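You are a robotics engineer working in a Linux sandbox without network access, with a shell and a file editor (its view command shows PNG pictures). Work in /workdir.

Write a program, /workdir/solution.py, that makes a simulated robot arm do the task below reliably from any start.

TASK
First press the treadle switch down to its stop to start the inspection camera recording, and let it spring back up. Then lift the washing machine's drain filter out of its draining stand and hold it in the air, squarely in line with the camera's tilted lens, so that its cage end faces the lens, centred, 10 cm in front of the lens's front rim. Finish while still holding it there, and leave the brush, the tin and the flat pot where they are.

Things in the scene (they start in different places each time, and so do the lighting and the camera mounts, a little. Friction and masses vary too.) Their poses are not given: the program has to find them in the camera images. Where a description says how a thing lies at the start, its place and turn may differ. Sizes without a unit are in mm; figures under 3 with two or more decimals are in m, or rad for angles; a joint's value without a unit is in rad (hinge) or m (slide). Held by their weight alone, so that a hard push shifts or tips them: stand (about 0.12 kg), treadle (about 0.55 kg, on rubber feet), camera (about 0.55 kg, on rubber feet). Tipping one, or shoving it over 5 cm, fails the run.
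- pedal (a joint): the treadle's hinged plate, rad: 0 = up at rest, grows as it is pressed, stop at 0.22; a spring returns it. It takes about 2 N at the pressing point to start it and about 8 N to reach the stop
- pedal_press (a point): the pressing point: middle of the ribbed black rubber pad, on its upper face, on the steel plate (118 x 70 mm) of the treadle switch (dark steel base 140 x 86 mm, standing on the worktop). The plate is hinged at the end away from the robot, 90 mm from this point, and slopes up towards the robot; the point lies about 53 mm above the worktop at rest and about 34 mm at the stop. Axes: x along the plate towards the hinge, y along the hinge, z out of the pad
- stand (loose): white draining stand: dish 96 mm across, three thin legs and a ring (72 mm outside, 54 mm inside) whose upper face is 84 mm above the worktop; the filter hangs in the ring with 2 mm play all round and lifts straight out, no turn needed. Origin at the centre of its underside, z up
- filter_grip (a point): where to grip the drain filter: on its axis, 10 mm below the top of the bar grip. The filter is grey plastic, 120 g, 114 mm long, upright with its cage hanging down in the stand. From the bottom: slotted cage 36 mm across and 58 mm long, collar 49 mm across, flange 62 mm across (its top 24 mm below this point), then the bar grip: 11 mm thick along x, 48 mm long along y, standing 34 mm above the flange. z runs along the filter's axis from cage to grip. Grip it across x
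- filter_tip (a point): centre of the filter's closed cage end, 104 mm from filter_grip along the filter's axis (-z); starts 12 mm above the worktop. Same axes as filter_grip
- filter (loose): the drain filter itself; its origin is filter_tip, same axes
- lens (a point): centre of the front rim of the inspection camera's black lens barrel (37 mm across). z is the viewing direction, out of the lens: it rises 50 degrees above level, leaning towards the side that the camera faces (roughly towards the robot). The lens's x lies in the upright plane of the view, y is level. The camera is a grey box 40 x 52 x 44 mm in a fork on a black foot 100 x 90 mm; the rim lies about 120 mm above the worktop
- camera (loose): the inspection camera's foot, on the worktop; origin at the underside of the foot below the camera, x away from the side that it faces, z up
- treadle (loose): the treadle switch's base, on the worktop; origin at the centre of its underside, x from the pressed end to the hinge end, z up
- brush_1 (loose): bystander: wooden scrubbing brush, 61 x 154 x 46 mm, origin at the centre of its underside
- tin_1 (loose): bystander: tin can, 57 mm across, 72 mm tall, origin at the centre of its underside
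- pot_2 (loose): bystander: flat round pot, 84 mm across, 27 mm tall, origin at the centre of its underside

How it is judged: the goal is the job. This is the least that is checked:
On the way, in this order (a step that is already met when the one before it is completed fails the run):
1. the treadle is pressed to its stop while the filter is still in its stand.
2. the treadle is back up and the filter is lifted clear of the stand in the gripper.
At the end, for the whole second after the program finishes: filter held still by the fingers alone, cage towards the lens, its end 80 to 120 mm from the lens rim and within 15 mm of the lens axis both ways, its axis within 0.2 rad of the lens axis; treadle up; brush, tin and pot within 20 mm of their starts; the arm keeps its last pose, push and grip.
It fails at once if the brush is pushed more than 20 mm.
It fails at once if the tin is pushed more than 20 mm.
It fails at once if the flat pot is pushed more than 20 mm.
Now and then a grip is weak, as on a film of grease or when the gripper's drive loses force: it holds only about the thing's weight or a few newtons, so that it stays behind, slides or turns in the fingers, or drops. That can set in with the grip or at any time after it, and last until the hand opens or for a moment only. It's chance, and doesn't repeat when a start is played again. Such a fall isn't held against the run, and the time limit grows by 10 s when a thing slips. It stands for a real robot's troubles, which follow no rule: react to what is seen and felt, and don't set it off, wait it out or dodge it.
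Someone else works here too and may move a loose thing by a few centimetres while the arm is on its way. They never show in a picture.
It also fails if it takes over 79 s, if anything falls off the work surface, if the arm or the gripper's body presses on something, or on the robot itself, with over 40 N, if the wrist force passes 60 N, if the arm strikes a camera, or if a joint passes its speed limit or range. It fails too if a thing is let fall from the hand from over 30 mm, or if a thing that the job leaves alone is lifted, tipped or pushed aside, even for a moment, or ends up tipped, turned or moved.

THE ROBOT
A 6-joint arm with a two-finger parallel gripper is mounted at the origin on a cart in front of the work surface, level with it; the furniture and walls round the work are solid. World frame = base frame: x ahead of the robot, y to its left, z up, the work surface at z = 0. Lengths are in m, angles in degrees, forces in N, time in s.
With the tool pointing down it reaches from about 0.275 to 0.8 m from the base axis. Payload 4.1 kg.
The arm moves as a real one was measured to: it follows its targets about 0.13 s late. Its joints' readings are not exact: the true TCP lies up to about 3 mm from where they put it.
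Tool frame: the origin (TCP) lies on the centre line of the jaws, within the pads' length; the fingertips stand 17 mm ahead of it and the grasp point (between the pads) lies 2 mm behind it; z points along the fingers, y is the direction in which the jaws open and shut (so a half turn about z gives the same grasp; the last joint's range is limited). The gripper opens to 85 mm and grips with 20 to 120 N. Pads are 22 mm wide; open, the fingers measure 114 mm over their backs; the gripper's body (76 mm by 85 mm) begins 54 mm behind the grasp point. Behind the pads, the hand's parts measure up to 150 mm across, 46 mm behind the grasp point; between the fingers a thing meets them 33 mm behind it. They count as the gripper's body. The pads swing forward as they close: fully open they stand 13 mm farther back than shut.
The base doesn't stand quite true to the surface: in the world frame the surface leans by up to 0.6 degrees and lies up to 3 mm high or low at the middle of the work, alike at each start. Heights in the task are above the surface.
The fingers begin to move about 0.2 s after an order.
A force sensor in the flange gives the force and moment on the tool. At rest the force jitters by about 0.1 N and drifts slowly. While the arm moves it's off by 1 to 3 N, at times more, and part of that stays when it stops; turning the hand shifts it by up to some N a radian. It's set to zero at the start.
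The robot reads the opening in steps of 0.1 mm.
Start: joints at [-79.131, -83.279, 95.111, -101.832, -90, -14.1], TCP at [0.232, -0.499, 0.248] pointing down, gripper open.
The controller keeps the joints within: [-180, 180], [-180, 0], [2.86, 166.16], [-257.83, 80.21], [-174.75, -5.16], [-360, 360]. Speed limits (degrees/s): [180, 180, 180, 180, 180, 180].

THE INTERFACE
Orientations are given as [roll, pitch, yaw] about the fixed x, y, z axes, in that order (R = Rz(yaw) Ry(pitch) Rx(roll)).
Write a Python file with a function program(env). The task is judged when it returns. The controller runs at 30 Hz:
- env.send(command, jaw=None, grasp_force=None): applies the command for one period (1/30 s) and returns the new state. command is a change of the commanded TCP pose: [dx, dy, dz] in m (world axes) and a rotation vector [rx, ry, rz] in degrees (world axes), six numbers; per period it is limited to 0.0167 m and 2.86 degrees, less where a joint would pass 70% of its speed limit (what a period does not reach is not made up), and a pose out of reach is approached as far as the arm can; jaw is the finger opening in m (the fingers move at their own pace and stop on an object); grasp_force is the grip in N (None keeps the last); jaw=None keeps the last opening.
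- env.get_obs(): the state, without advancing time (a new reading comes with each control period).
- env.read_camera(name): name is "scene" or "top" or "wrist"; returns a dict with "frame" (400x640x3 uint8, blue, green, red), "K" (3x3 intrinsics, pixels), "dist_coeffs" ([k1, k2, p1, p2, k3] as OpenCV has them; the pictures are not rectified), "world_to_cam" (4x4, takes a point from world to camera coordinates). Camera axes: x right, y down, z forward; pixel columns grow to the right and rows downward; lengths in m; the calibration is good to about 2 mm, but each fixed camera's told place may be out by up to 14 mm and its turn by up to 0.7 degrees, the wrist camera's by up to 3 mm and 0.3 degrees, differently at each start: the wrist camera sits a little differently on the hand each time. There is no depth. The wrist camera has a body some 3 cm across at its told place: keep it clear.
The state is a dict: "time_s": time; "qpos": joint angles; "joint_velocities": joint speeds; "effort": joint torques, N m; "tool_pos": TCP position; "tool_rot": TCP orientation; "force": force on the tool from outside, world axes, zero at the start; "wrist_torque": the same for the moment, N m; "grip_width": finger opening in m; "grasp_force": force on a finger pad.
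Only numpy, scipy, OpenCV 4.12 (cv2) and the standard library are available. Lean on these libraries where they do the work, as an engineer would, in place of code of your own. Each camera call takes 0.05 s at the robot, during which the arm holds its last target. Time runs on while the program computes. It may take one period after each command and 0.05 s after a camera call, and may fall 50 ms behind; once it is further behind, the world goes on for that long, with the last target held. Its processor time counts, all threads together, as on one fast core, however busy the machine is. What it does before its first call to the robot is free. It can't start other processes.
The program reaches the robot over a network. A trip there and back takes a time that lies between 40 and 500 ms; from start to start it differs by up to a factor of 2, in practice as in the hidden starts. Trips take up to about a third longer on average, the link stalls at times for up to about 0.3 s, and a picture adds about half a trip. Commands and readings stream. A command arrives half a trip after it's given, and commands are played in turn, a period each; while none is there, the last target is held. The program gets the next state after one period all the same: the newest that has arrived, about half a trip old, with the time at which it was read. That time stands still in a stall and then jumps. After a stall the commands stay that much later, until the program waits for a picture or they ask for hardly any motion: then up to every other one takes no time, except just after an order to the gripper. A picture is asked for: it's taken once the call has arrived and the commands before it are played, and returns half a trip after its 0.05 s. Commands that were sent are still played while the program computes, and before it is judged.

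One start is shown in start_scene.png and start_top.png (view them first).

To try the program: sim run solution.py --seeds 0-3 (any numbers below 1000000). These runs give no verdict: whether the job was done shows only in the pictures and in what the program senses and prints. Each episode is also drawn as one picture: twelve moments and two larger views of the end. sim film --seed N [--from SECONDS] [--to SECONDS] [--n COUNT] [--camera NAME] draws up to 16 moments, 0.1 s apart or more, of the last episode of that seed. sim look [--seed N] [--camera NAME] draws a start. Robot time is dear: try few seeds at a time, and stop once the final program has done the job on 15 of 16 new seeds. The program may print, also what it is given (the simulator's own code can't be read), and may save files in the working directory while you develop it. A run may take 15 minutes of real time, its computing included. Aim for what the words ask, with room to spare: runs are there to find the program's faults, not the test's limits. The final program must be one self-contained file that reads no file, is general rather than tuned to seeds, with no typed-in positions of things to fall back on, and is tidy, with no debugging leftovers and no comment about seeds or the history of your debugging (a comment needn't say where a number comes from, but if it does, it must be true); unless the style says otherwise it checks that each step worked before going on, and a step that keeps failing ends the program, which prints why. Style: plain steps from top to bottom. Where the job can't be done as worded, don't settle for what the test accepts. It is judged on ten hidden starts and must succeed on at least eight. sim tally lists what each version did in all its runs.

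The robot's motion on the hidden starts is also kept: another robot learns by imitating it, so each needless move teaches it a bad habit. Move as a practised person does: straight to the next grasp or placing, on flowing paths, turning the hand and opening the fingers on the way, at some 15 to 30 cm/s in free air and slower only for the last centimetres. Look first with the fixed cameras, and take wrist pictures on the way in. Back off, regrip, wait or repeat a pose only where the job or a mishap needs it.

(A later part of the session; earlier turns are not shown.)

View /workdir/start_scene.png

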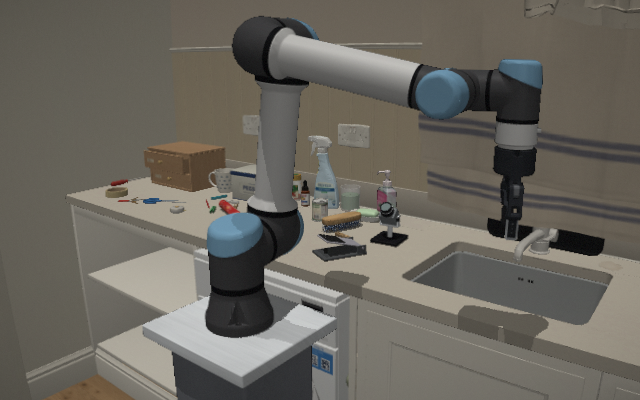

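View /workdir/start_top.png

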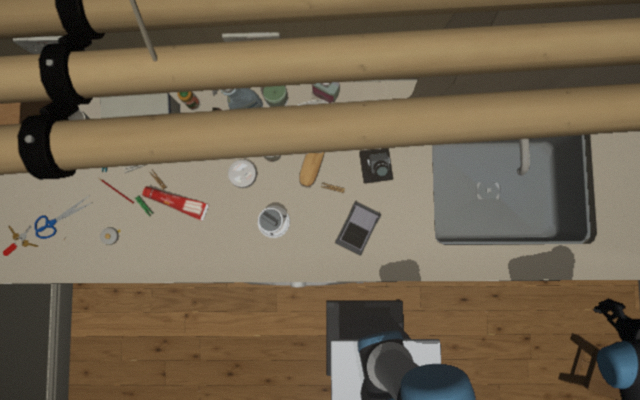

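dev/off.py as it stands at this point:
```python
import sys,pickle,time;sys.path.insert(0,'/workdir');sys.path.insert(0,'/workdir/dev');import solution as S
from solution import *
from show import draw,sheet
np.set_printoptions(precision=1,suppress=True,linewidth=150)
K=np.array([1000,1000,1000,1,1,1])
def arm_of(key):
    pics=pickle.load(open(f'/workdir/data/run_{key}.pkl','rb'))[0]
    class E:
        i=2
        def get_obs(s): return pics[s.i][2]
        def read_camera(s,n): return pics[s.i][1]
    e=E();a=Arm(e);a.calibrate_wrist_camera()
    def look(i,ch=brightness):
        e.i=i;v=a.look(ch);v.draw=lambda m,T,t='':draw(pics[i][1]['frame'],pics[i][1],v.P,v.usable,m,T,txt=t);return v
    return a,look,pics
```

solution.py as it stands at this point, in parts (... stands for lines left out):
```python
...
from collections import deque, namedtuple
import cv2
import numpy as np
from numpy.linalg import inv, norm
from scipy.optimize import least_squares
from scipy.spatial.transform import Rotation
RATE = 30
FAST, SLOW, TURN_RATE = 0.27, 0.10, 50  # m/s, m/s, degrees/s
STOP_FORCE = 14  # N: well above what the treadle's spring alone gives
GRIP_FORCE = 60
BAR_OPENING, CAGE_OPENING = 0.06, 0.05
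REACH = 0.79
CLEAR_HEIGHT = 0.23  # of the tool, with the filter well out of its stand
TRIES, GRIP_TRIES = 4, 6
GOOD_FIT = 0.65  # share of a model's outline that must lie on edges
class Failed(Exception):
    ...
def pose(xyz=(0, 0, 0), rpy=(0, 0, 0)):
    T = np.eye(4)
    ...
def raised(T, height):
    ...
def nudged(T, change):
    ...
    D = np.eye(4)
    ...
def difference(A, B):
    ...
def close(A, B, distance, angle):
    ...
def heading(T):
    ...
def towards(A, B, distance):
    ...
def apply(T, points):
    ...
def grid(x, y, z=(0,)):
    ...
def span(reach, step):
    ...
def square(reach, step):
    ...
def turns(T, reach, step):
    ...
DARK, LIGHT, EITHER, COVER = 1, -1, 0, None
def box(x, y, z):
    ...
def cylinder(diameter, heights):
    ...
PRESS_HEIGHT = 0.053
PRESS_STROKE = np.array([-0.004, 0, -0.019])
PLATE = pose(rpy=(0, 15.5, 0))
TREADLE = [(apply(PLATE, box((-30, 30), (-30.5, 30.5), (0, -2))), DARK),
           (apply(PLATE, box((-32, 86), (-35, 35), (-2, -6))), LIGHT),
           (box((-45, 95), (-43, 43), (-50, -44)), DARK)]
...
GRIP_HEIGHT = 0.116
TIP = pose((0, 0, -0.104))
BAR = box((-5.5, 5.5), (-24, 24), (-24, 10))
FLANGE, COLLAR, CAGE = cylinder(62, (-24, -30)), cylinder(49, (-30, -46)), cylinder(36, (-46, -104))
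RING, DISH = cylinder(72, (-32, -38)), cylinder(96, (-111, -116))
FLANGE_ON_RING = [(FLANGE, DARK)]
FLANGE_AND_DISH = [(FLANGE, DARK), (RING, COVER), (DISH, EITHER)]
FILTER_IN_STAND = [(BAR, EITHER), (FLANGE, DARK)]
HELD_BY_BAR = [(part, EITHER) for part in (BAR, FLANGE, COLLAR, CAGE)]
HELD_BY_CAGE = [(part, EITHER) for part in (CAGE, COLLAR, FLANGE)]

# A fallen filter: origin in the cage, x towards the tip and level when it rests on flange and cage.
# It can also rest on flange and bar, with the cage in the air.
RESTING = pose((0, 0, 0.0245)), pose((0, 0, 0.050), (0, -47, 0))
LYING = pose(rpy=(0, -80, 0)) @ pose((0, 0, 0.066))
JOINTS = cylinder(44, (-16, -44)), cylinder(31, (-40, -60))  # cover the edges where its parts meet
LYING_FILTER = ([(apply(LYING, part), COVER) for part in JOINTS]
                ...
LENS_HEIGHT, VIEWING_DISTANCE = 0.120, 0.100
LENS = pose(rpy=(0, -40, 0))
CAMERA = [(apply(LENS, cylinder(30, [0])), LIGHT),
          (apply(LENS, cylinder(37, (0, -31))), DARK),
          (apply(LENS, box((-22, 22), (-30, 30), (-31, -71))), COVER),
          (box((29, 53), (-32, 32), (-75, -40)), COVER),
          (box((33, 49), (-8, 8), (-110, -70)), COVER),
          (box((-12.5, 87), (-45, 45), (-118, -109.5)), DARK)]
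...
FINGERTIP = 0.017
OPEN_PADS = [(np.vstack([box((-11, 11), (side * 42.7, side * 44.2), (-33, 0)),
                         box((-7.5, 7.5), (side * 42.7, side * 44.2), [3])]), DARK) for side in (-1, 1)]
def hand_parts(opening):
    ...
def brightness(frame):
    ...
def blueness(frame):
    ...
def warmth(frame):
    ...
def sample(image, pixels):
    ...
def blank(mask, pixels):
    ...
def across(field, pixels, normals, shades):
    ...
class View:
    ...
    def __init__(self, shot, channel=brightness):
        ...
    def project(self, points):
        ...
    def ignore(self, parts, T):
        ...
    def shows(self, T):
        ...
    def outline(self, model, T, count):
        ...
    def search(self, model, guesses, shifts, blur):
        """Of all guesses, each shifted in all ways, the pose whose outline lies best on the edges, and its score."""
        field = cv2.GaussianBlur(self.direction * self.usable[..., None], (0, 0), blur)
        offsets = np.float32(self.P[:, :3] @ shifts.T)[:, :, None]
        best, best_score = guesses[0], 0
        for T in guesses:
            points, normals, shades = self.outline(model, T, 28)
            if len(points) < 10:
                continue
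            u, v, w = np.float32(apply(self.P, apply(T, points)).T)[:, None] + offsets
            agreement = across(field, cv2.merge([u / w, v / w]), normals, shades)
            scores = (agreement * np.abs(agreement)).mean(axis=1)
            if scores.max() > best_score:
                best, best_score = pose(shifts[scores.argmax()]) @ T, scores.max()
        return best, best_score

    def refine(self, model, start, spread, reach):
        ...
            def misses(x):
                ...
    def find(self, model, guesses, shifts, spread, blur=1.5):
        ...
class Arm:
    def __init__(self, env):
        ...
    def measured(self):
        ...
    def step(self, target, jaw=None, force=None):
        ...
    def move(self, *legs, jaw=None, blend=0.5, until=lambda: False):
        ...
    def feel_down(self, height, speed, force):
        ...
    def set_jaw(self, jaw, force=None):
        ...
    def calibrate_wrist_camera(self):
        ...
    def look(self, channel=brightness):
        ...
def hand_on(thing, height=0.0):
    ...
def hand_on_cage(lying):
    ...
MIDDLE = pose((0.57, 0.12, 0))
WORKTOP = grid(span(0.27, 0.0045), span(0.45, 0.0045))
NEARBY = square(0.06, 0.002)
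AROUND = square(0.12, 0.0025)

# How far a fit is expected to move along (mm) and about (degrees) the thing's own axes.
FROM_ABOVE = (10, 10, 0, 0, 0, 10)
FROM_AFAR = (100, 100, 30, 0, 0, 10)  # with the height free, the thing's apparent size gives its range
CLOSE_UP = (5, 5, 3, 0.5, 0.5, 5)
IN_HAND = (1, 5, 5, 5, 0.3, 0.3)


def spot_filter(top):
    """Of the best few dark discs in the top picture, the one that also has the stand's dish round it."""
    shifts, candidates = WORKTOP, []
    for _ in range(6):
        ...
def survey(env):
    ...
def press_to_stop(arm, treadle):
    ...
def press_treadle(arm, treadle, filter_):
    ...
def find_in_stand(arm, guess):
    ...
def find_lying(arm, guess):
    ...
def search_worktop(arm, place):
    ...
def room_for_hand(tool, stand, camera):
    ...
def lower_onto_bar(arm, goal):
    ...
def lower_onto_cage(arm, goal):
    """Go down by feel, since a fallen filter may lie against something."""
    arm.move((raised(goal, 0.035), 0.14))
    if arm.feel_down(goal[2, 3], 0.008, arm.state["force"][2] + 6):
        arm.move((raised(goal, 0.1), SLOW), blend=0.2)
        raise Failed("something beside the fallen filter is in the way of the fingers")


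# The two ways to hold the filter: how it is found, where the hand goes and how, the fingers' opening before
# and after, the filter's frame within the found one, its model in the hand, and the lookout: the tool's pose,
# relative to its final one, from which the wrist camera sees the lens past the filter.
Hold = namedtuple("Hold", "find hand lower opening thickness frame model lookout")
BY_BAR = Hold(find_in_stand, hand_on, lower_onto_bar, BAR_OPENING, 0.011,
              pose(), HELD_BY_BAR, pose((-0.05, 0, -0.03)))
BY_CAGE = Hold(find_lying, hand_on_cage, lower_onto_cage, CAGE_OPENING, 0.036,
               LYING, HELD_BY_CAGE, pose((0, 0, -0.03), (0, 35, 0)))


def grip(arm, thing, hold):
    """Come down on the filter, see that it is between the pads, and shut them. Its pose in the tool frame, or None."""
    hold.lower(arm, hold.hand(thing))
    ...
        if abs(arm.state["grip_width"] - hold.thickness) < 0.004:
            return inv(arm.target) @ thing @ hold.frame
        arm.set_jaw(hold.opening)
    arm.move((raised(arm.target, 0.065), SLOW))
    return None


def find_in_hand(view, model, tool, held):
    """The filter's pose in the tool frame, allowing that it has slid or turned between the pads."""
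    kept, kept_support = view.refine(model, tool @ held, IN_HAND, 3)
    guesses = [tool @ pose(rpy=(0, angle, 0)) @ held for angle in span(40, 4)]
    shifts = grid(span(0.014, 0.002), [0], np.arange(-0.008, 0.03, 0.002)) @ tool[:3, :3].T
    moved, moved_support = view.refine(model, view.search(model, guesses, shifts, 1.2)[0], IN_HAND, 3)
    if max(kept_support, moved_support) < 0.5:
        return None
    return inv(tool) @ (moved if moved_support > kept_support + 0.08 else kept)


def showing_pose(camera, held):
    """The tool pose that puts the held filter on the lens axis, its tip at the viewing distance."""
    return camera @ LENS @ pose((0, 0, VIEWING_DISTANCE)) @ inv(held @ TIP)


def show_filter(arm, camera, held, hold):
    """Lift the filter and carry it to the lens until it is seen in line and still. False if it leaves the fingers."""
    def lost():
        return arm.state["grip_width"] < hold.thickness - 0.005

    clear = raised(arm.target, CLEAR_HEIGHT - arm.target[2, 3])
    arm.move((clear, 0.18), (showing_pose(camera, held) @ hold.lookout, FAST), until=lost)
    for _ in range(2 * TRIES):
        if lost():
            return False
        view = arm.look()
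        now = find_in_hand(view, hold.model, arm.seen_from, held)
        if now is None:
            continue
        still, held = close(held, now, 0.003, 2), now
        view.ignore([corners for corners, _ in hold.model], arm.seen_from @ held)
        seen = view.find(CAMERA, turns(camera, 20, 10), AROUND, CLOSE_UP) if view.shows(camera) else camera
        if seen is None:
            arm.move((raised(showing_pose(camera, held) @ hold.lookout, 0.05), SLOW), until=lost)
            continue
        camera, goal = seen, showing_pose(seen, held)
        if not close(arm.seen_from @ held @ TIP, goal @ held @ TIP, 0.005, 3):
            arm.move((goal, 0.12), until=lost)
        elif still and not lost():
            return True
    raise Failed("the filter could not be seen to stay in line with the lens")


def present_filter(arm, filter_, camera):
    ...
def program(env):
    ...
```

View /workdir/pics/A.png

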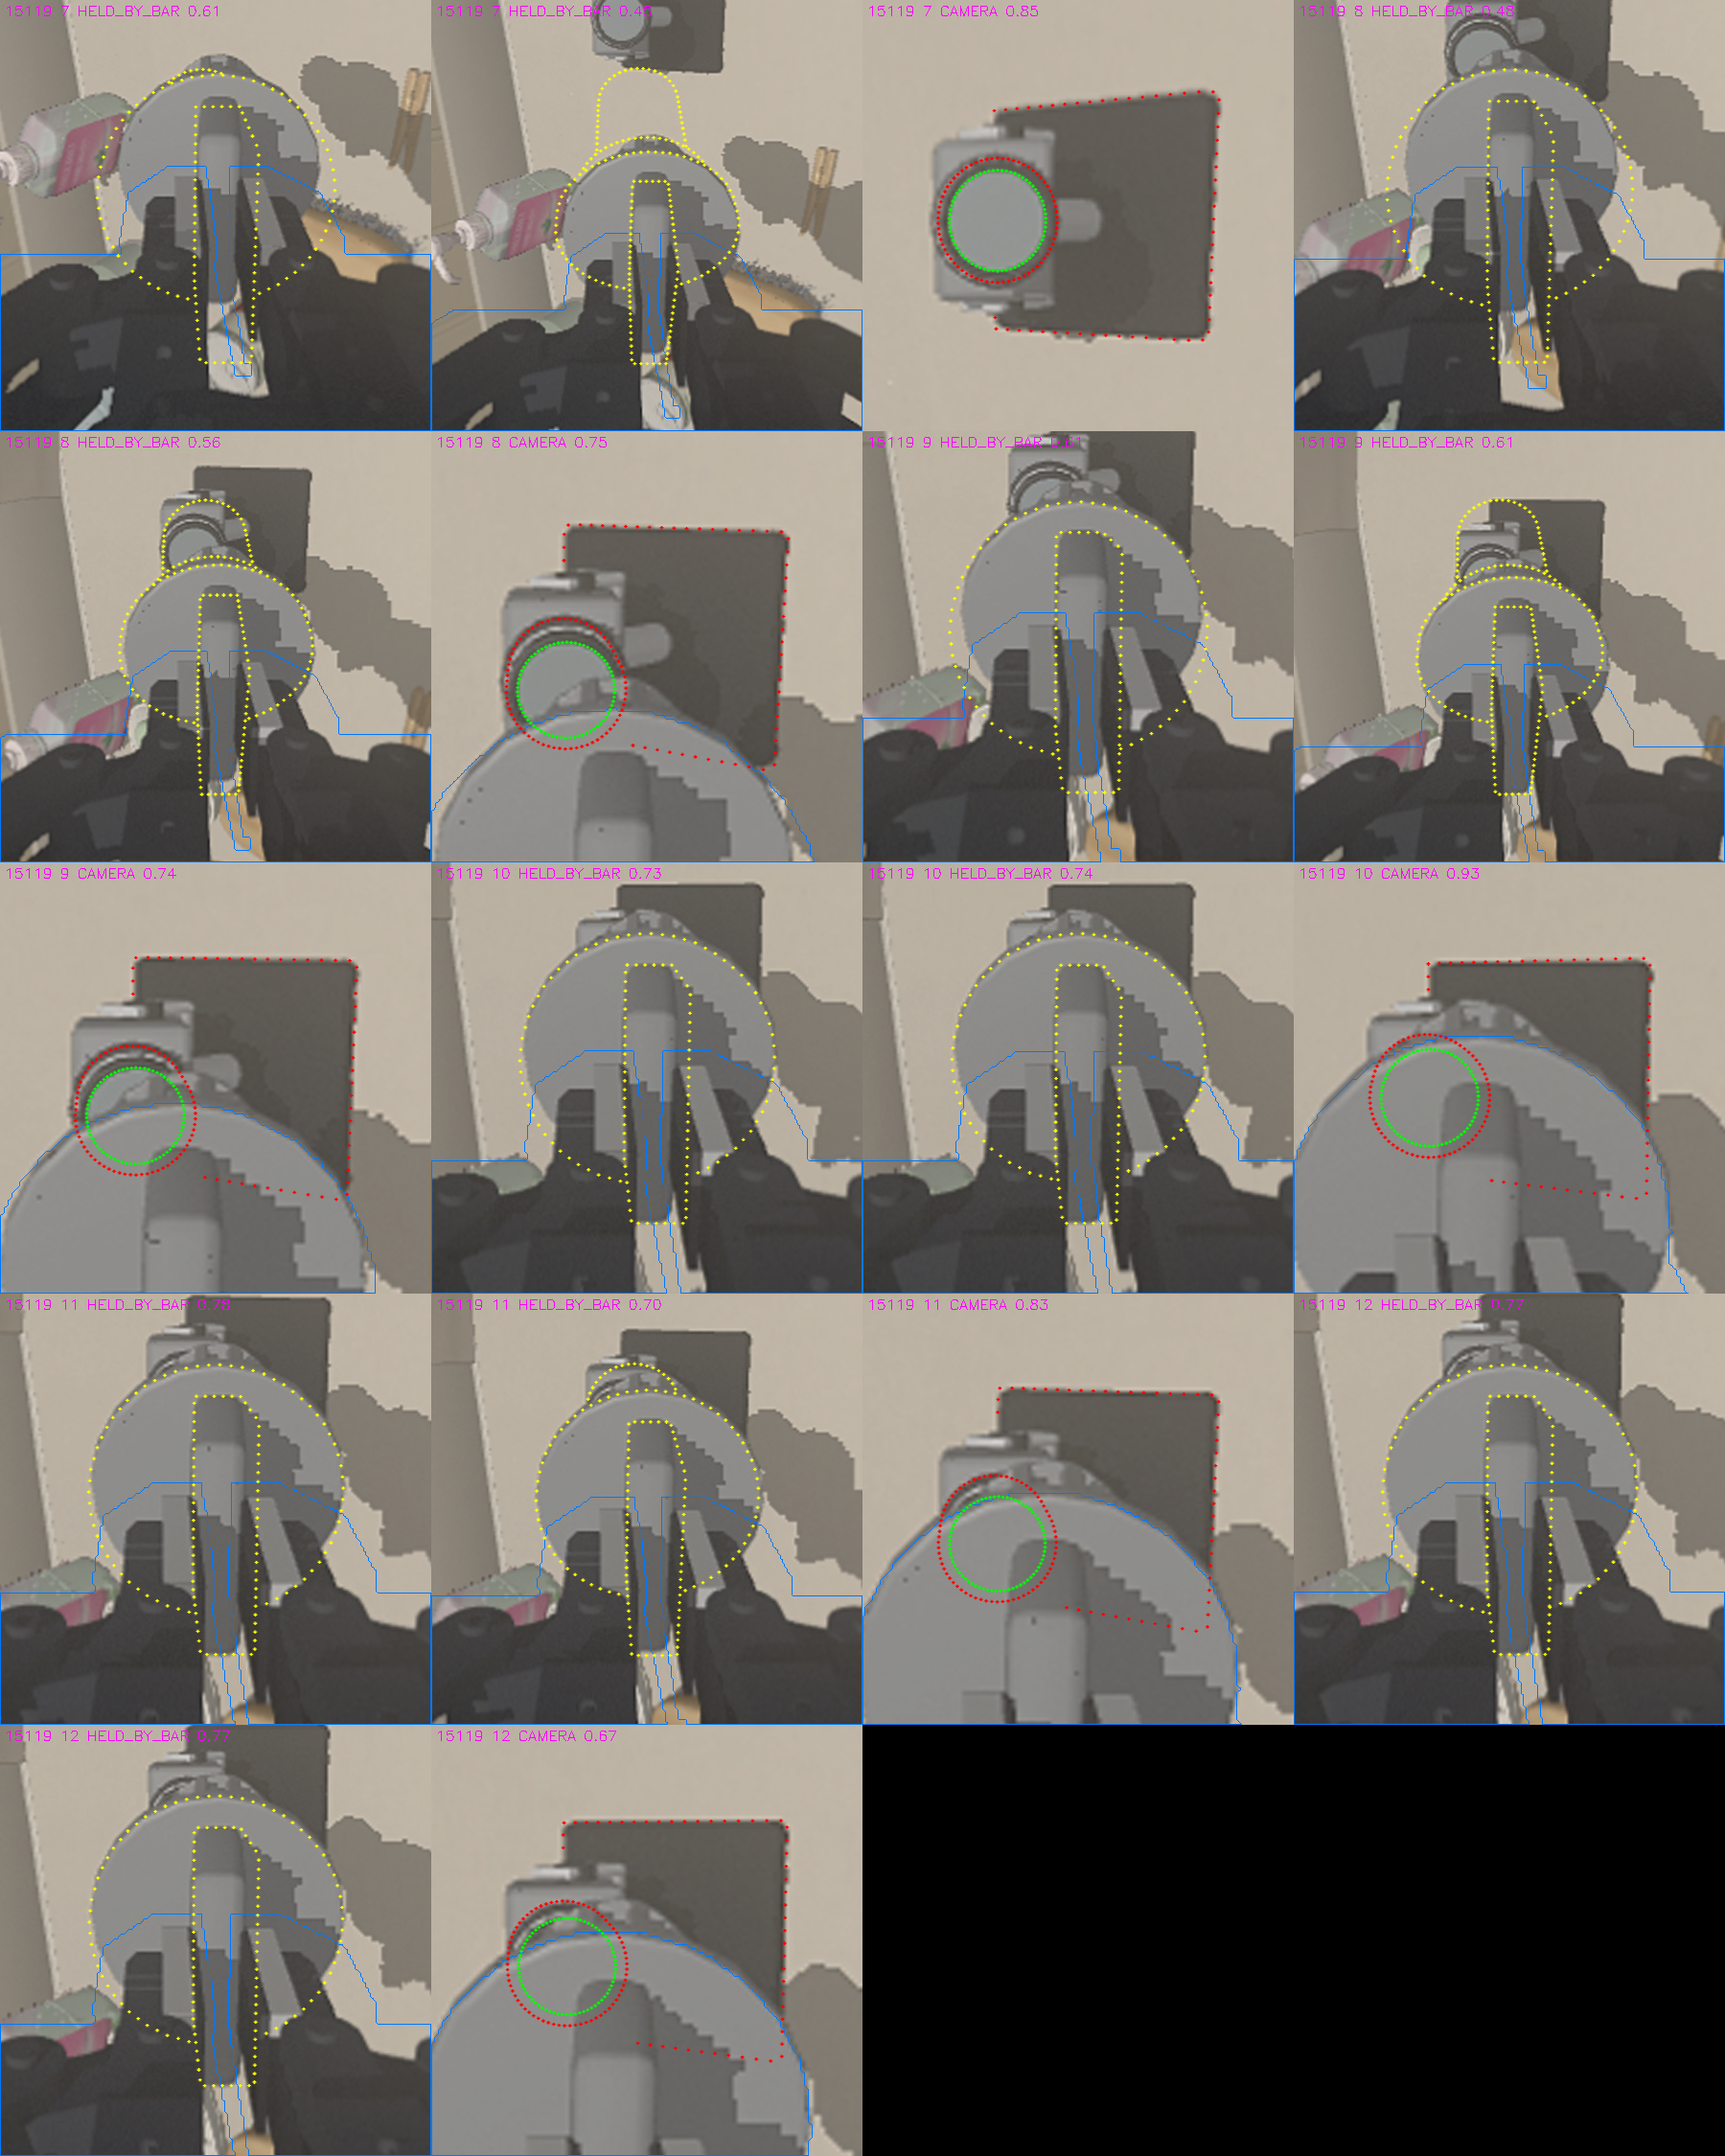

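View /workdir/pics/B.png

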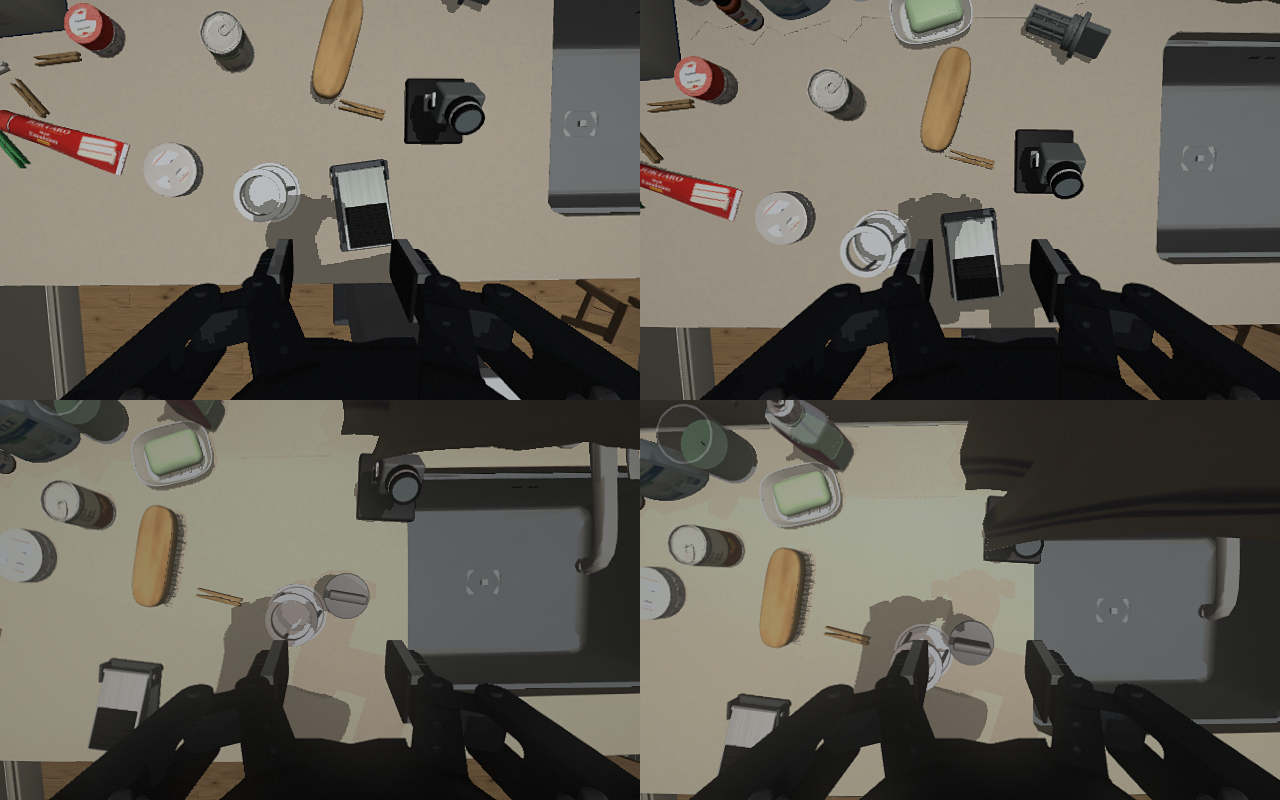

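```bash
cd /workdir; python3 - <<'E'
s=open('solution.py').read()
def rep(a,b):
    global s
    assert s.count(a)==1,(a,s.count(a)); s=s.replace(a,b)
rep("scores = (agreement * np.abs(agreement)).mean(axis=1)","scores = (agreement * np.abs(agreement) - 0.1).sum(axis=1) / 28")
rep("best, best_score = guesses[0], 0","best, best_score = guesses[0], -np.inf")
open('/workdir/dev/try.py','w').write(s)
E
cat > dev/c8.py <<'E'
import sys,importlib;sys.path.insert(0,'dev');sys.modules['solution']=importlib.import_module('try')
from off import *
ims=[]
def track(view,tool,held):
    T=tool@held
    fl=[(BAR,COVER),(FLANGE,EITHER)]
    shifts=grid(span(0.016,0.001),span(0.004,0.002),np.arange(-0.006,0.03,0.002))@tool[:3,:3].T
    F,_=view.search(fl,[T],shifts,1.0)
    F,q=view.refine(fl,F,(3,5,5,1,1,0),2)
    print('   flange',difference(held,inv(tool)@F)*K,round(q,2),end='')
    c=pose((0,0,-.027))
    G=[F@c@pose(rpy=(a,b,0))@inv(c) for a in span(24,3) for b in span(12,3)]
    t=time.time();T,sc=view.search(HELD_BY_BAR,G,grid(span(.002,.001),[0],span(.002,.002))@tool[:3,:3].T,.7)
    T,q=view.refine(HELD_BY_BAR,T,(2,3,3,3,3,.3),2)
    print(' ->',difference(held,inv(tool)@T)*K,round(q,2),round(time.time()-t,2))
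    return T
for k,ii in(('15119',range(7,13)),('06396',(7,8)),('07448',(7,8)),('87177',(7,8)),('06700',(7,8))):
    a,look,pics=arm_of(k)
    look(6);a.look0=a.look;f=find_in_stand(a,a.seen_from@pose(rpy=(180,0,0))@pose(rpy=(0,0,90)));held=inv(a.seen_from)@f
    print(k)
    for i in ii:
        v=look(i);T=track(v,a.seen_from,held)
        if len(ims)<8: ims.append(v.draw(HELD_BY_BAR,T))
sheet(ims,'A.png')
E
python3 dev/c8.py
```

View /workdir/pics/A.png

```text
15119
   flange [-0.7  2.6 21.3 -0.2 -0.   0. ] 0.8 -> [-1.5  0.5 21.7 -4.4  0.9 -0.1] 0.86 0.07
   flange [-2.2  2.3 19.3 -0.1  0.2  0. ] 0.78 -> [-8.   2.6 23.   1.6 15.4  0.4] 0.67 0.07
   flange [-2.6  2.3 21.  -0.2  0.3  0. ] 0.8 -> [-8.   1.7 24.  -0.7 14.2 -0. ] 0.69 0.07
   flange [-2.7  2.3 21.4 -0.1  0.3  0. ] 0.8 -> [ -5.4  -3.7  21.2 -12.5   9.1  -0.8] 0.58 0.07
   flange [-2.6  2.3 20.6 -0.2  0.3  0. ] 0.77 -> [-7.5  0.2 21.8 -4.8 13.9 -0.7] 0.6 0.07
   flange [-2.7  2.4 20.9 -0.2  0.3  0. ] 0.78 -> [-7.6  0.2 21.8 -4.7 14.5 -0.8] 0.61 0.07
06396
   flange [ 0.4  0.  -2.1  0.   0.  -0. ] 0.7 -> [-6.9 -0.9 -0.3 -1.8 17.8 -0.4] 0.53 0.07
   flange [ 0.6 -0.  -2.9  0.2  0.  -0. ] 0.68 -> [-7.7 -0.9  1.3 -2.3 20.4 -0.5] 0.63 0.07
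07448
   flange [ 0.  -0.2 -1.4  0.   0.1  0. ] 0.82 -> [-0.3 -0.5 -1.3 -0.2  0.6 -0.2] 0.91 0.07
   flange [ 0.1 -0.3 -1.9  0.   0.1  0. ] 0.87 -> [-7.9 -1.4  1.7 -2.9 20.6 -0.4] 0.58 0.07
87177
   flange [ 1.2  0.5  9.3 -0.2  0.   0. ] 0.85 -> [ 0.6  0.3  9.9 -0.6  0.7 -0. ] 0.83 0.07
   flange [ 1.1  0.6  9.6 -0.1  0.   0. ] 0.83 -> [-7.5  0.1 13.1 -2.4 22.8 -0.6] 0.54 0.07
06700
   flange [ 0.4  0.  -1.8  0.  -0.  -0. ] 0.8 -> [ 0.1 -0.4 -1.2 -0.6  0.3 -0.1] 0.88 0.07
   flange [ 0.6  0.  -1.9  0.1 -0.  -0. ] 0.8 -> [-8.6 -0.   2.9 -0.1 23.6  0.1] 0.59 0.07
```

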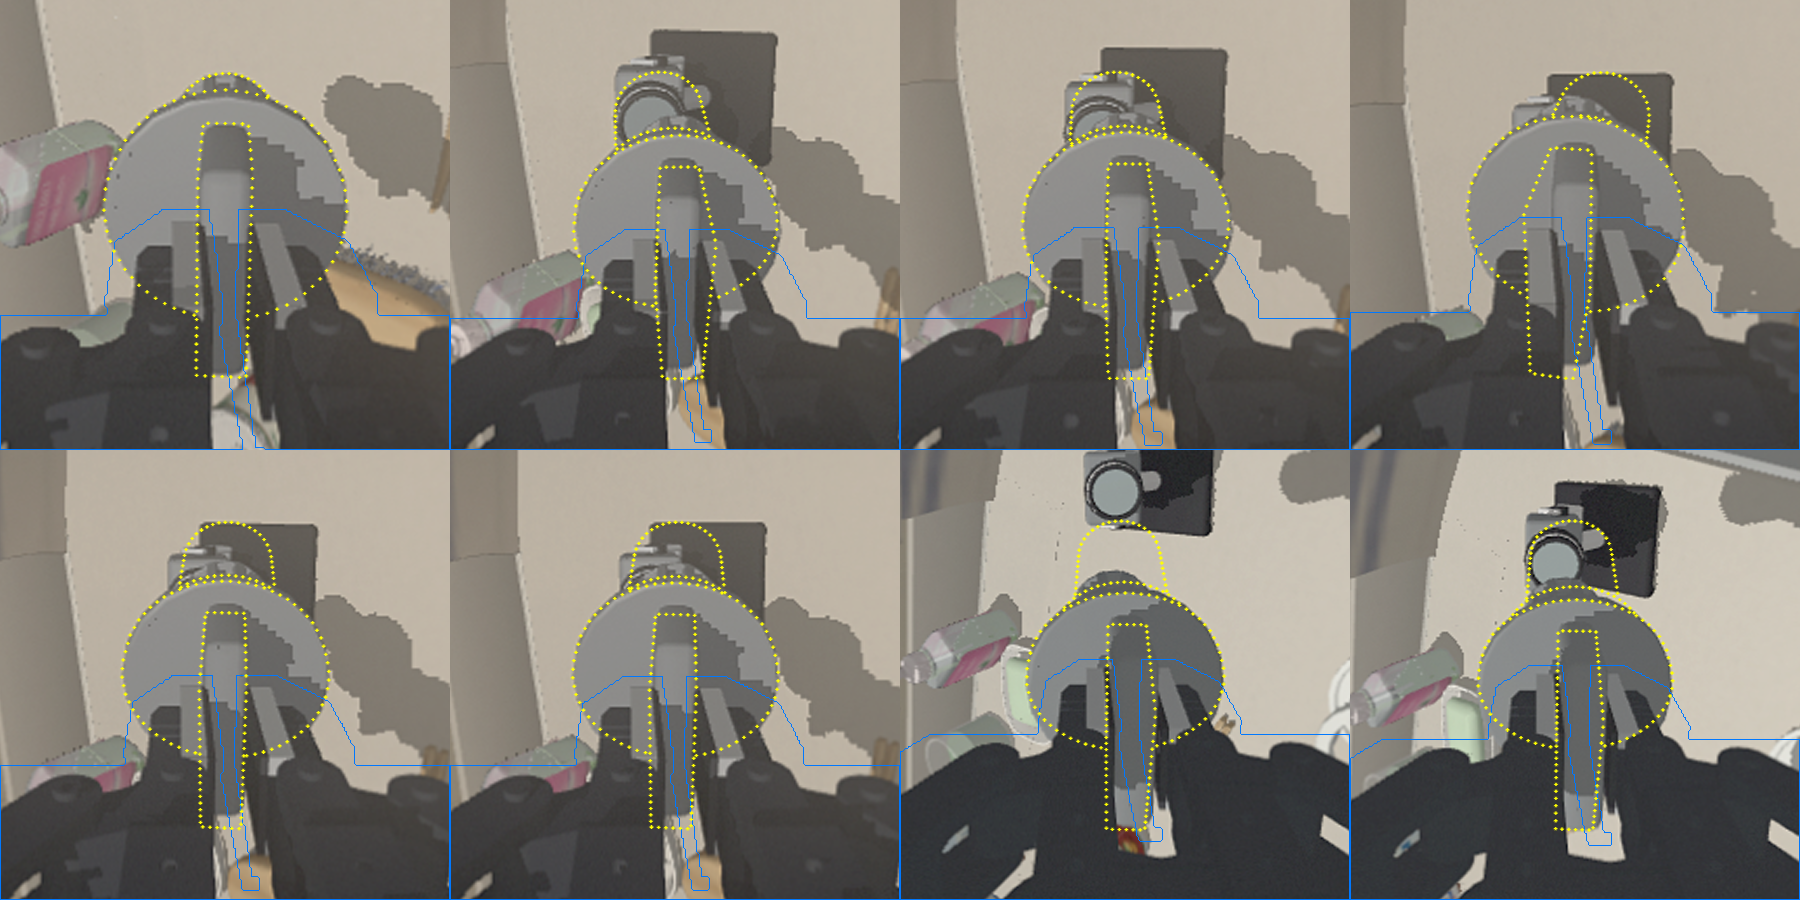

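```bash
cd /workdir; rm dev/try.py; python3 - <<'E'
s=open('solution.py').read()
def rep(a,b):
    global s
    assert s.count(a)==1,(a,s.count(a)); s=s.replace(a,b)
a=s.index("def find_in_hand");b=s.index("def showing_pose")
s=s[:a]+s[b:]
rep('''# The two ways to hold''','''def track_by_bar(view, gripped):
    """Where the filter is now, from its flange: the pads let it slide out and swing about them, but little else."""
    pivot = pose((0, 0, 0.003))
    guesses = [gripped @ pivot @ pose(rpy=(turn, droop, 0)) @ inv(pivot)
               for turn in span(30, 2) for droop in span(6, 3)]
    slides = np.outer(np.arange(-0.004, 0.028, 0.002), -gripped[:3, 2])
    now, support = view.refine(FLANGE_IN_HAND, view.search(FLANGE_IN_HAND, guesses, slides, 1)[0], IN_HAND, 2.5)
    return now if support > 0.5 else None


def track_by_cage(view, gripped):
    now, support = view.refine(HELD_BY_CAGE, gripped, (3, 0.5, 5, 0.3, 3, 0), 6)
    return now if support > 0.5 else None


# The two ways to hold''')
rep('''the filter's frame within the found one, its model in the hand, and the lookout: the tool's pose,
# relative to its final one, from which the wrist camera sees the lens past the filter.''','''the filter's frame within the found one, how it is followed in the hand, and the lookout: the tool's
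# pose, relative to its final one, from which the wrist camera sees the lens past the filter.''')
rep("frame model lookout","frame track lookout")
rep("pose(), HELD_BY_BAR,","pose(), track_by_bar,")
rep("LYING, HELD_BY_CAGE,","LYING, track_by_cage,")
rep("HELD_BY_BAR = [(part, EITHER) for part in (BAR, FLANGE, COLLAR, CAGE)]","FLANGE_IN_HAND = [(BAR, COVER), (FLANGE, EITHER)]")
rep("IN_HAND = (1, 5, 5, 5, 0.3, 0.3)","IN_HAND = (0.5, 0.5, 3, 0.5, 0.5, 0)")
rep("def show_filter(arm, camera, held, hold):","def show_filter(arm, camera, gripped, hold):")
rep("    clear = raised(arm.target, CLEAR_HEIGHT - arm.target[2, 3])\n","    held, clear = gripped, raised(arm.target, CLEAR_HEIGHT - arm.target[2, 3])\n")
rep('''        now = find_in_hand(view, hold.model, arm.seen_from, held)
        if now is None:
            continue
        still, held = close(held, now, 0.003, 2), now
        view.ignore([corners for corners, _ in hold.model], arm.seen_from @ held)
''','''        now = hold.track(view, arm.seen_from @ gripped)
        if now is None:
            continue
        still, held = close(arm.seen_from @ held, now, 0.004, 3), inv(arm.seen_from) @ now
        view.ignore((FLANGE, COLLAR, CAGE), now)
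''')
open('solution.py','w').write(s)
E
cat > dev/c8.py <<'E'
from off import *
ims=[];M=[(p,EITHER) for p in(BAR,FLANGE,COLLAR,CAGE)]
for k,ii in(('15119',range(7,13)),('87177',(7,8)),('06396',(7,8)),('07448',(7,8)),('92006',(7,8)),('06700',(7,8)),('12330',(7,8)),('92446',(7,8)),('02927',(7,8,9))):
    a,look,pics=arm_of(k)
    look(6);f=find_in_stand(a,a.seen_from@pose(rpy=(180,0,0))@pose(rpy=(0,0,90)));held=inv(a.seen_from)@f
    print(k)
    for i in ii:
        v=look(i);t=time.time();T=track_by_bar(v,a.seen_from@held);print(difference(held,inv(a.seen_from)@T)*K,(difference(held@TIP,inv(a.seen_from)@T@TIP)*K)[:3],round(time.time()-t,2))
        if len(ims)<8: ims.append(v.draw(M,T))
sheet(ims,'A.png')
E
python3 dev/c8.py
```

View /workdir/pics/A.png

```text
15119
[ 0.  -0.1 21.8 -5.9 -2.   0.1] [-3.6 10.5 21.2] 0.04
[-0.7  0.5 17.5 -3.1 -2.2  0.1] [-4.7  6.2 17.3] 0.05
[-0.9  0.5 18.9 -3.2 -2.3  0.1] [-5.1  6.4 18.6] 0.04
[-0.6  0.4 20.5 -3.2 -2.2  0.1] [-4.6  6.2 20.3] 0.05
[-0.5  0.7 20.1 -3.3 -4.1  0.1] [-7.9  6.6 19.7] 0.04
[-0.1 -0.1 22.1 -5.9 -6.   0.3] [-11.   10.6  21. ] 0.04
87177
[-0.2  0.4  8.7 -0.1  3.8 -0. ] [6.7 0.6 8.5] 0.04
[-0.3  0.4  9.1 -0.1  3.8 -0. ] [6.6 0.7 8.9] 0.04
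06396
[-0.3 -0.  -2.4  0.   1.8  0. ] [ 3.  -0.1 -2.5] 0.04
[ 0.3 -0.  -2.3  0.1  0.2 -0. ] [ 0.6 -0.2 -2.3] 0.04
07448
[ 0.1 -0.2 -1.5  0.1  0.1 -0. ] [ 0.2 -0.3 -1.5] 0.04
[ 0.1 -0.2 -1.7  0.1  0.1 -0. ] [ 0.2 -0.4 -1.7] 0.04
92006
[ 0.3  0.1 -1.   3.   2.1  0.1] [ 4.1 -5.3 -1.2] 0.04
[-0.4  0.2  5.2 -0.   3.7  0. ] [6.3 0.2 5. ] 0.04
06700
[-0.3  0.  -2.  -0.   1.8  0. ] [ 3.   0.  -2.1] 0.04
[-0.1  0.  -1.8  0.   1.9  0. ] [ 3.3 -0.  -1.9] 0.04
12330
[ 0.4 -0.  -0.7 -2.9 -5.8  0.2] [-10.1   5.3  -1.3] 0.04
[-0.4  0.3 -2.2 -0.2  1.9  0. ] [ 3.   0.6 -2.3] 0.04
92446
[-0.2  0.  -2.4 -0.   1.9  0. ] [ 3.2  0.1 -2.4] 0.04
[-0.2  0.  -2.  -0.   1.9  0. ] [ 3.2  0.1 -2. ] 0.04
02927
[-0.3  0.3 -2.  -0.1  1.8  0. ] [ 3.   0.6 -2.1] 0.04
[-0.2  0.2 -2.9 -0.1  1.9  0. ] [ 3.3  0.3 -2.9] 0.04
[-0.2  0.2 -2.8 -0.1  1.9  0. ] [ 3.2  0.3 -2.9] 0.04
```

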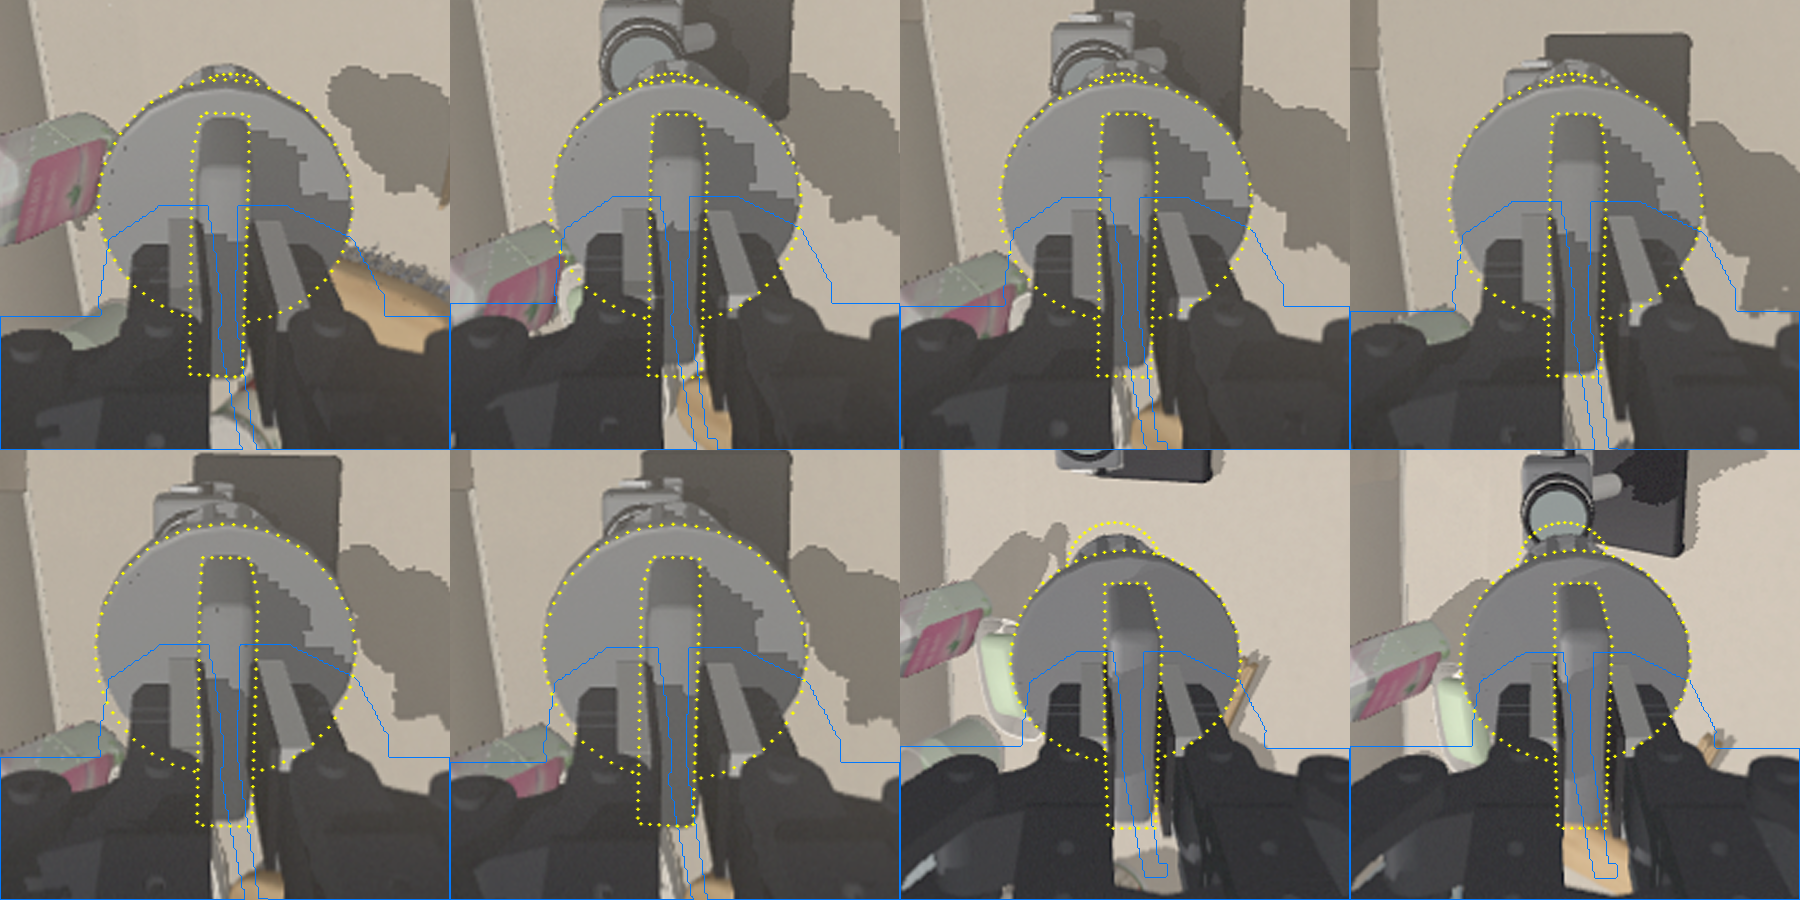

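```bash
cd /workdir; python3 - <<'E'
s=open('solution.py').read()
def rep(a,b):
    global s
    assert s.count(a)==1,(a,s.count(a)); s=s.replace(a,b)
a=s.index("def track_by_bar");b=s.index("def track_by_cage")
s=s[:a]+'''def track_by_bar(view, expected):
    """Where the filter is now: as expected, or slid out along the pads and swung about them."""
    def swung(T, height, turn, droop=0):
        return T @ pose((0, 0, height), (turn, droop, 0)) @ pose((0, 0, -height))

    guesses = [swung(expected, 0.003, turn, droop) for turn in span(30, 2) for droop in span(4, 4)]
    slides = np.outer(np.arange(-0.004, 0.028, 0.002), -expected[:3, 2])
    flange, _ = view.search([(BAR, COVER), (FLANGE, EITHER)], guesses, slides, 1)
    # The flange gives the place; only the cage, which just shows beyond it, gives the exact lean.
    moved, support = max((view.refine(HELD_BY_BAR, swung(flange, -0.027, lean), IN_HAND, 3) for lean in span(6, 3)),
                         key=lambda fit: fit[1])
    kept, kept_support = view.refine(HELD_BY_BAR, expected, IN_HAND, 3)
    if max(support, kept_support) < 0.55:
        return None
    return moved if support > kept_support + 0.03 else kept


'''+s[b:]
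rep("FLANGE_IN_HAND = [(BAR, COVER), (FLANGE, EITHER)]","HELD_BY_BAR = [(part, EITHER) for part in (BAR, FLANGE, COLLAR, CAGE)]")
rep("IN_HAND = (0.5, 0.5, 3, 0.5, 0.5, 0)","IN_HAND = (1, 2, 3, 2, 1.5, 0.3)")
rep("def track_by_cage(view, gripped):","def track_by_cage(view, expected):")
rep("HELD_BY_CAGE, gripped,","HELD_BY_CAGE, expected,")
rep("def show_filter(arm, camera, gripped, hold):","def show_filter(arm, camera, held, hold):")
rep("    held, clear = gripped, raised(","    clear = raised(")
rep("arm.seen_from @ gripped","arm.seen_from @ held")
open('solution.py','w').write(s)
E
cat > dev/c8.py <<'E'
from off import *
ims=[];M=HELD_BY_BAR
o=View.refine;Q=[]
def r(*a): x=o(*a);Q.append(round(float(x[1]),2));return x
View.refine=r
for k,ii in(('15119',range(7,13)),('87177',(7,8)),('06396',(7,8)),('07448',(7,8)),('92006',(7,8)),('06700',(7,8)),('12330',(7,8)),('92446',(7,8)),('02927',(7,8,9))):
    a,look,pics=arm_of(k)
    look(6);f=find_in_stand(a,a.seen_from@pose(rpy=(180,0,0))@pose(rpy=(0,0,90)));held=inv(a.seen_from)@f
    print(k)
    for i in ii:
        v=look(i);t=time.time();Q.clear();T=track_by_bar(v,a.seen_from@held);print(difference(held,inv(a.seen_from)@T)*K,(difference(held@TIP,inv(a.seen_from)@T@TIP)*K)[:3],round(time.time()-t,2),Q)
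        if len(ims)<8: ims.append(v.draw(M,T))
sheet(ims,'A.png')
E
python3 dev/c8.py
```

View /workdir/pics/A.png

```text
15119
[-1.5  0.5 21.  -4.4  1.  -0. ] [ 0.3  8.4 20.7] 0.11 [0.86, 0.86, 0.85, 0.75, 0.82, 0.52]
[-3.1  0.4 22.2 -4.2  1.7  0. ] [-0.1  8.1 21.9] 0.12 [0.84, 0.88, 0.86, 0.87, 0.88, 0.57]
[-0.   0.4 22.2 -4.7 -6.4  0.2] [-11.5   8.9  21.2] 0.11 [0.86, 0.86, 0.88, 0.89, 0.87, 0.51]
[ 0.8  0.3 22.1 -4.6 -8.2  0.3] [-14.    8.6  20.8] 0.11 [0.82, 0.86, 0.86, 0.88, 0.89, 0.57]
[ 0.1  0.4 21.9 -4.8 -6.4  0.2] [-11.5   9.1  21. ] 0.11 [0.87, 0.86, 0.86, 0.88, 0.85, 0.53]
[-0.9  0.4 22.5 -4.8 -4.5  0.2] [-9.   9.  21.9] 0.11 [0.87, 0.88, 0.88, 0.88, 0.87, 0.53]
87177
[ 0.6  0.3  9.8 -0.5  0.8  0. ] [2.  1.3 9.8] 0.11 [0.66, 0.63, 0.84, 0.84, 0.83, 0.73]
[ 0.8  0.3  9.  -0.6  0.7 -0. ] [2.  1.3 9. ] 0.11 [0.64, 0.64, 0.78, 0.78, 0.79, 0.76]
06396
[-0.2 -0.2 -2.1 -0.2  0.6 -0. ] [ 0.9  0.2 -2.1] 0.11 [0.61, 0.8, 0.76, 0.74, 0.7, 0.76]
[ 0.1 -0.4 -1.5 -0.5  0.3 -0.1] [ 0.5  0.6 -1.5] 0.11 [0.63, 0.76, 0.76, 0.75, 0.6, 0.76]
07448
[-0.4 -0.4 -1.2 -0.2  0.6 -0.2] [ 0.7 -0.1 -1.2] 0.12 [0.87, 0.89, 0.87, 0.85, 0.79, 0.87]
[-0.3 -0.6 -1.2 -0.4  0.6 -0.1] [ 0.7  0.1 -1.2] 0.12 [0.66, 0.9, 0.88, 0.76, 0.73, 0.88]
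92006
[-0.2  0.2  8.6 -0.8  0.8 -0.1] [1.3 1.6 8.6] 0.12 [0.41, 0.4, 0.55, 0.56, 0.57, 0.8]
[ 0.5 -0.2  5.7 -0.9  0.8 -0. ] [2.  1.5 5.7] 0.12 [0.61, 0.63, 0.78, 0.78, 0.79, 0.77]
06700
[ 0.1 -0.3 -1.  -0.6  0.3 -0.1] [ 0.6  0.7 -1. ] 0.12 [0.67, 0.87, 0.88, 0.88, 0.76, 0.88]
[ 0.2 -0.3 -2.8 -0.5  0.4 -0.1] [ 0.9  0.5 -2.8] 0.12 [0.61, 0.68, 0.85, 0.85, 0.76, 0.86]
12330
[-0.1  0.2 -1.7 -0.5  0.4 -0.1] [ 0.7  1.2 -1.7] 0.12 [0.62, 0.66, 0.67, 0.77, 0.75, 0.89]
[-0.2  0.2 -0.9 -0.5  0.5 -0.1] [ 0.6  1.  -1. ] 0.12 [0.66, 0.79, 0.83, 0.82, 0.7, 0.82]
92446
[-0.  -0.1 -1.5 -0.3  0.6 -0.1] [ 1.   0.4 -1.6] 0.12 [0.62, 0.86, 0.85, 0.87, 0.79, 0.88]
[-0.  -0.2 -1.4 -0.5  0.6 -0.1] [ 1.   0.6 -1.4] 0.12 [0.65, 0.71, 0.88, 0.84, 0.81, 0.89]
02927
[-0.1  0.1 -1.3 -0.5  0.5 -0.1] [ 0.9  0.9 -1.3] 0.12 [0.66, 0.85, 0.87, 0.89, 0.78, 0.88]
[-0.1 -0.1 -2.6 -0.5  0.8 -0. ] [ 1.4  0.9 -2.6] 0.12 [0.67, 0.64, 0.8, 0.82, 0.74, 0.81]
[-0.2 -0.1 -2.7 -0.5  0.9 -0. ] [ 1.4  0.9 -2.8] 0.12 [0.61, 0.64, 0.82, 0.84, 0.76, 0.82]
```

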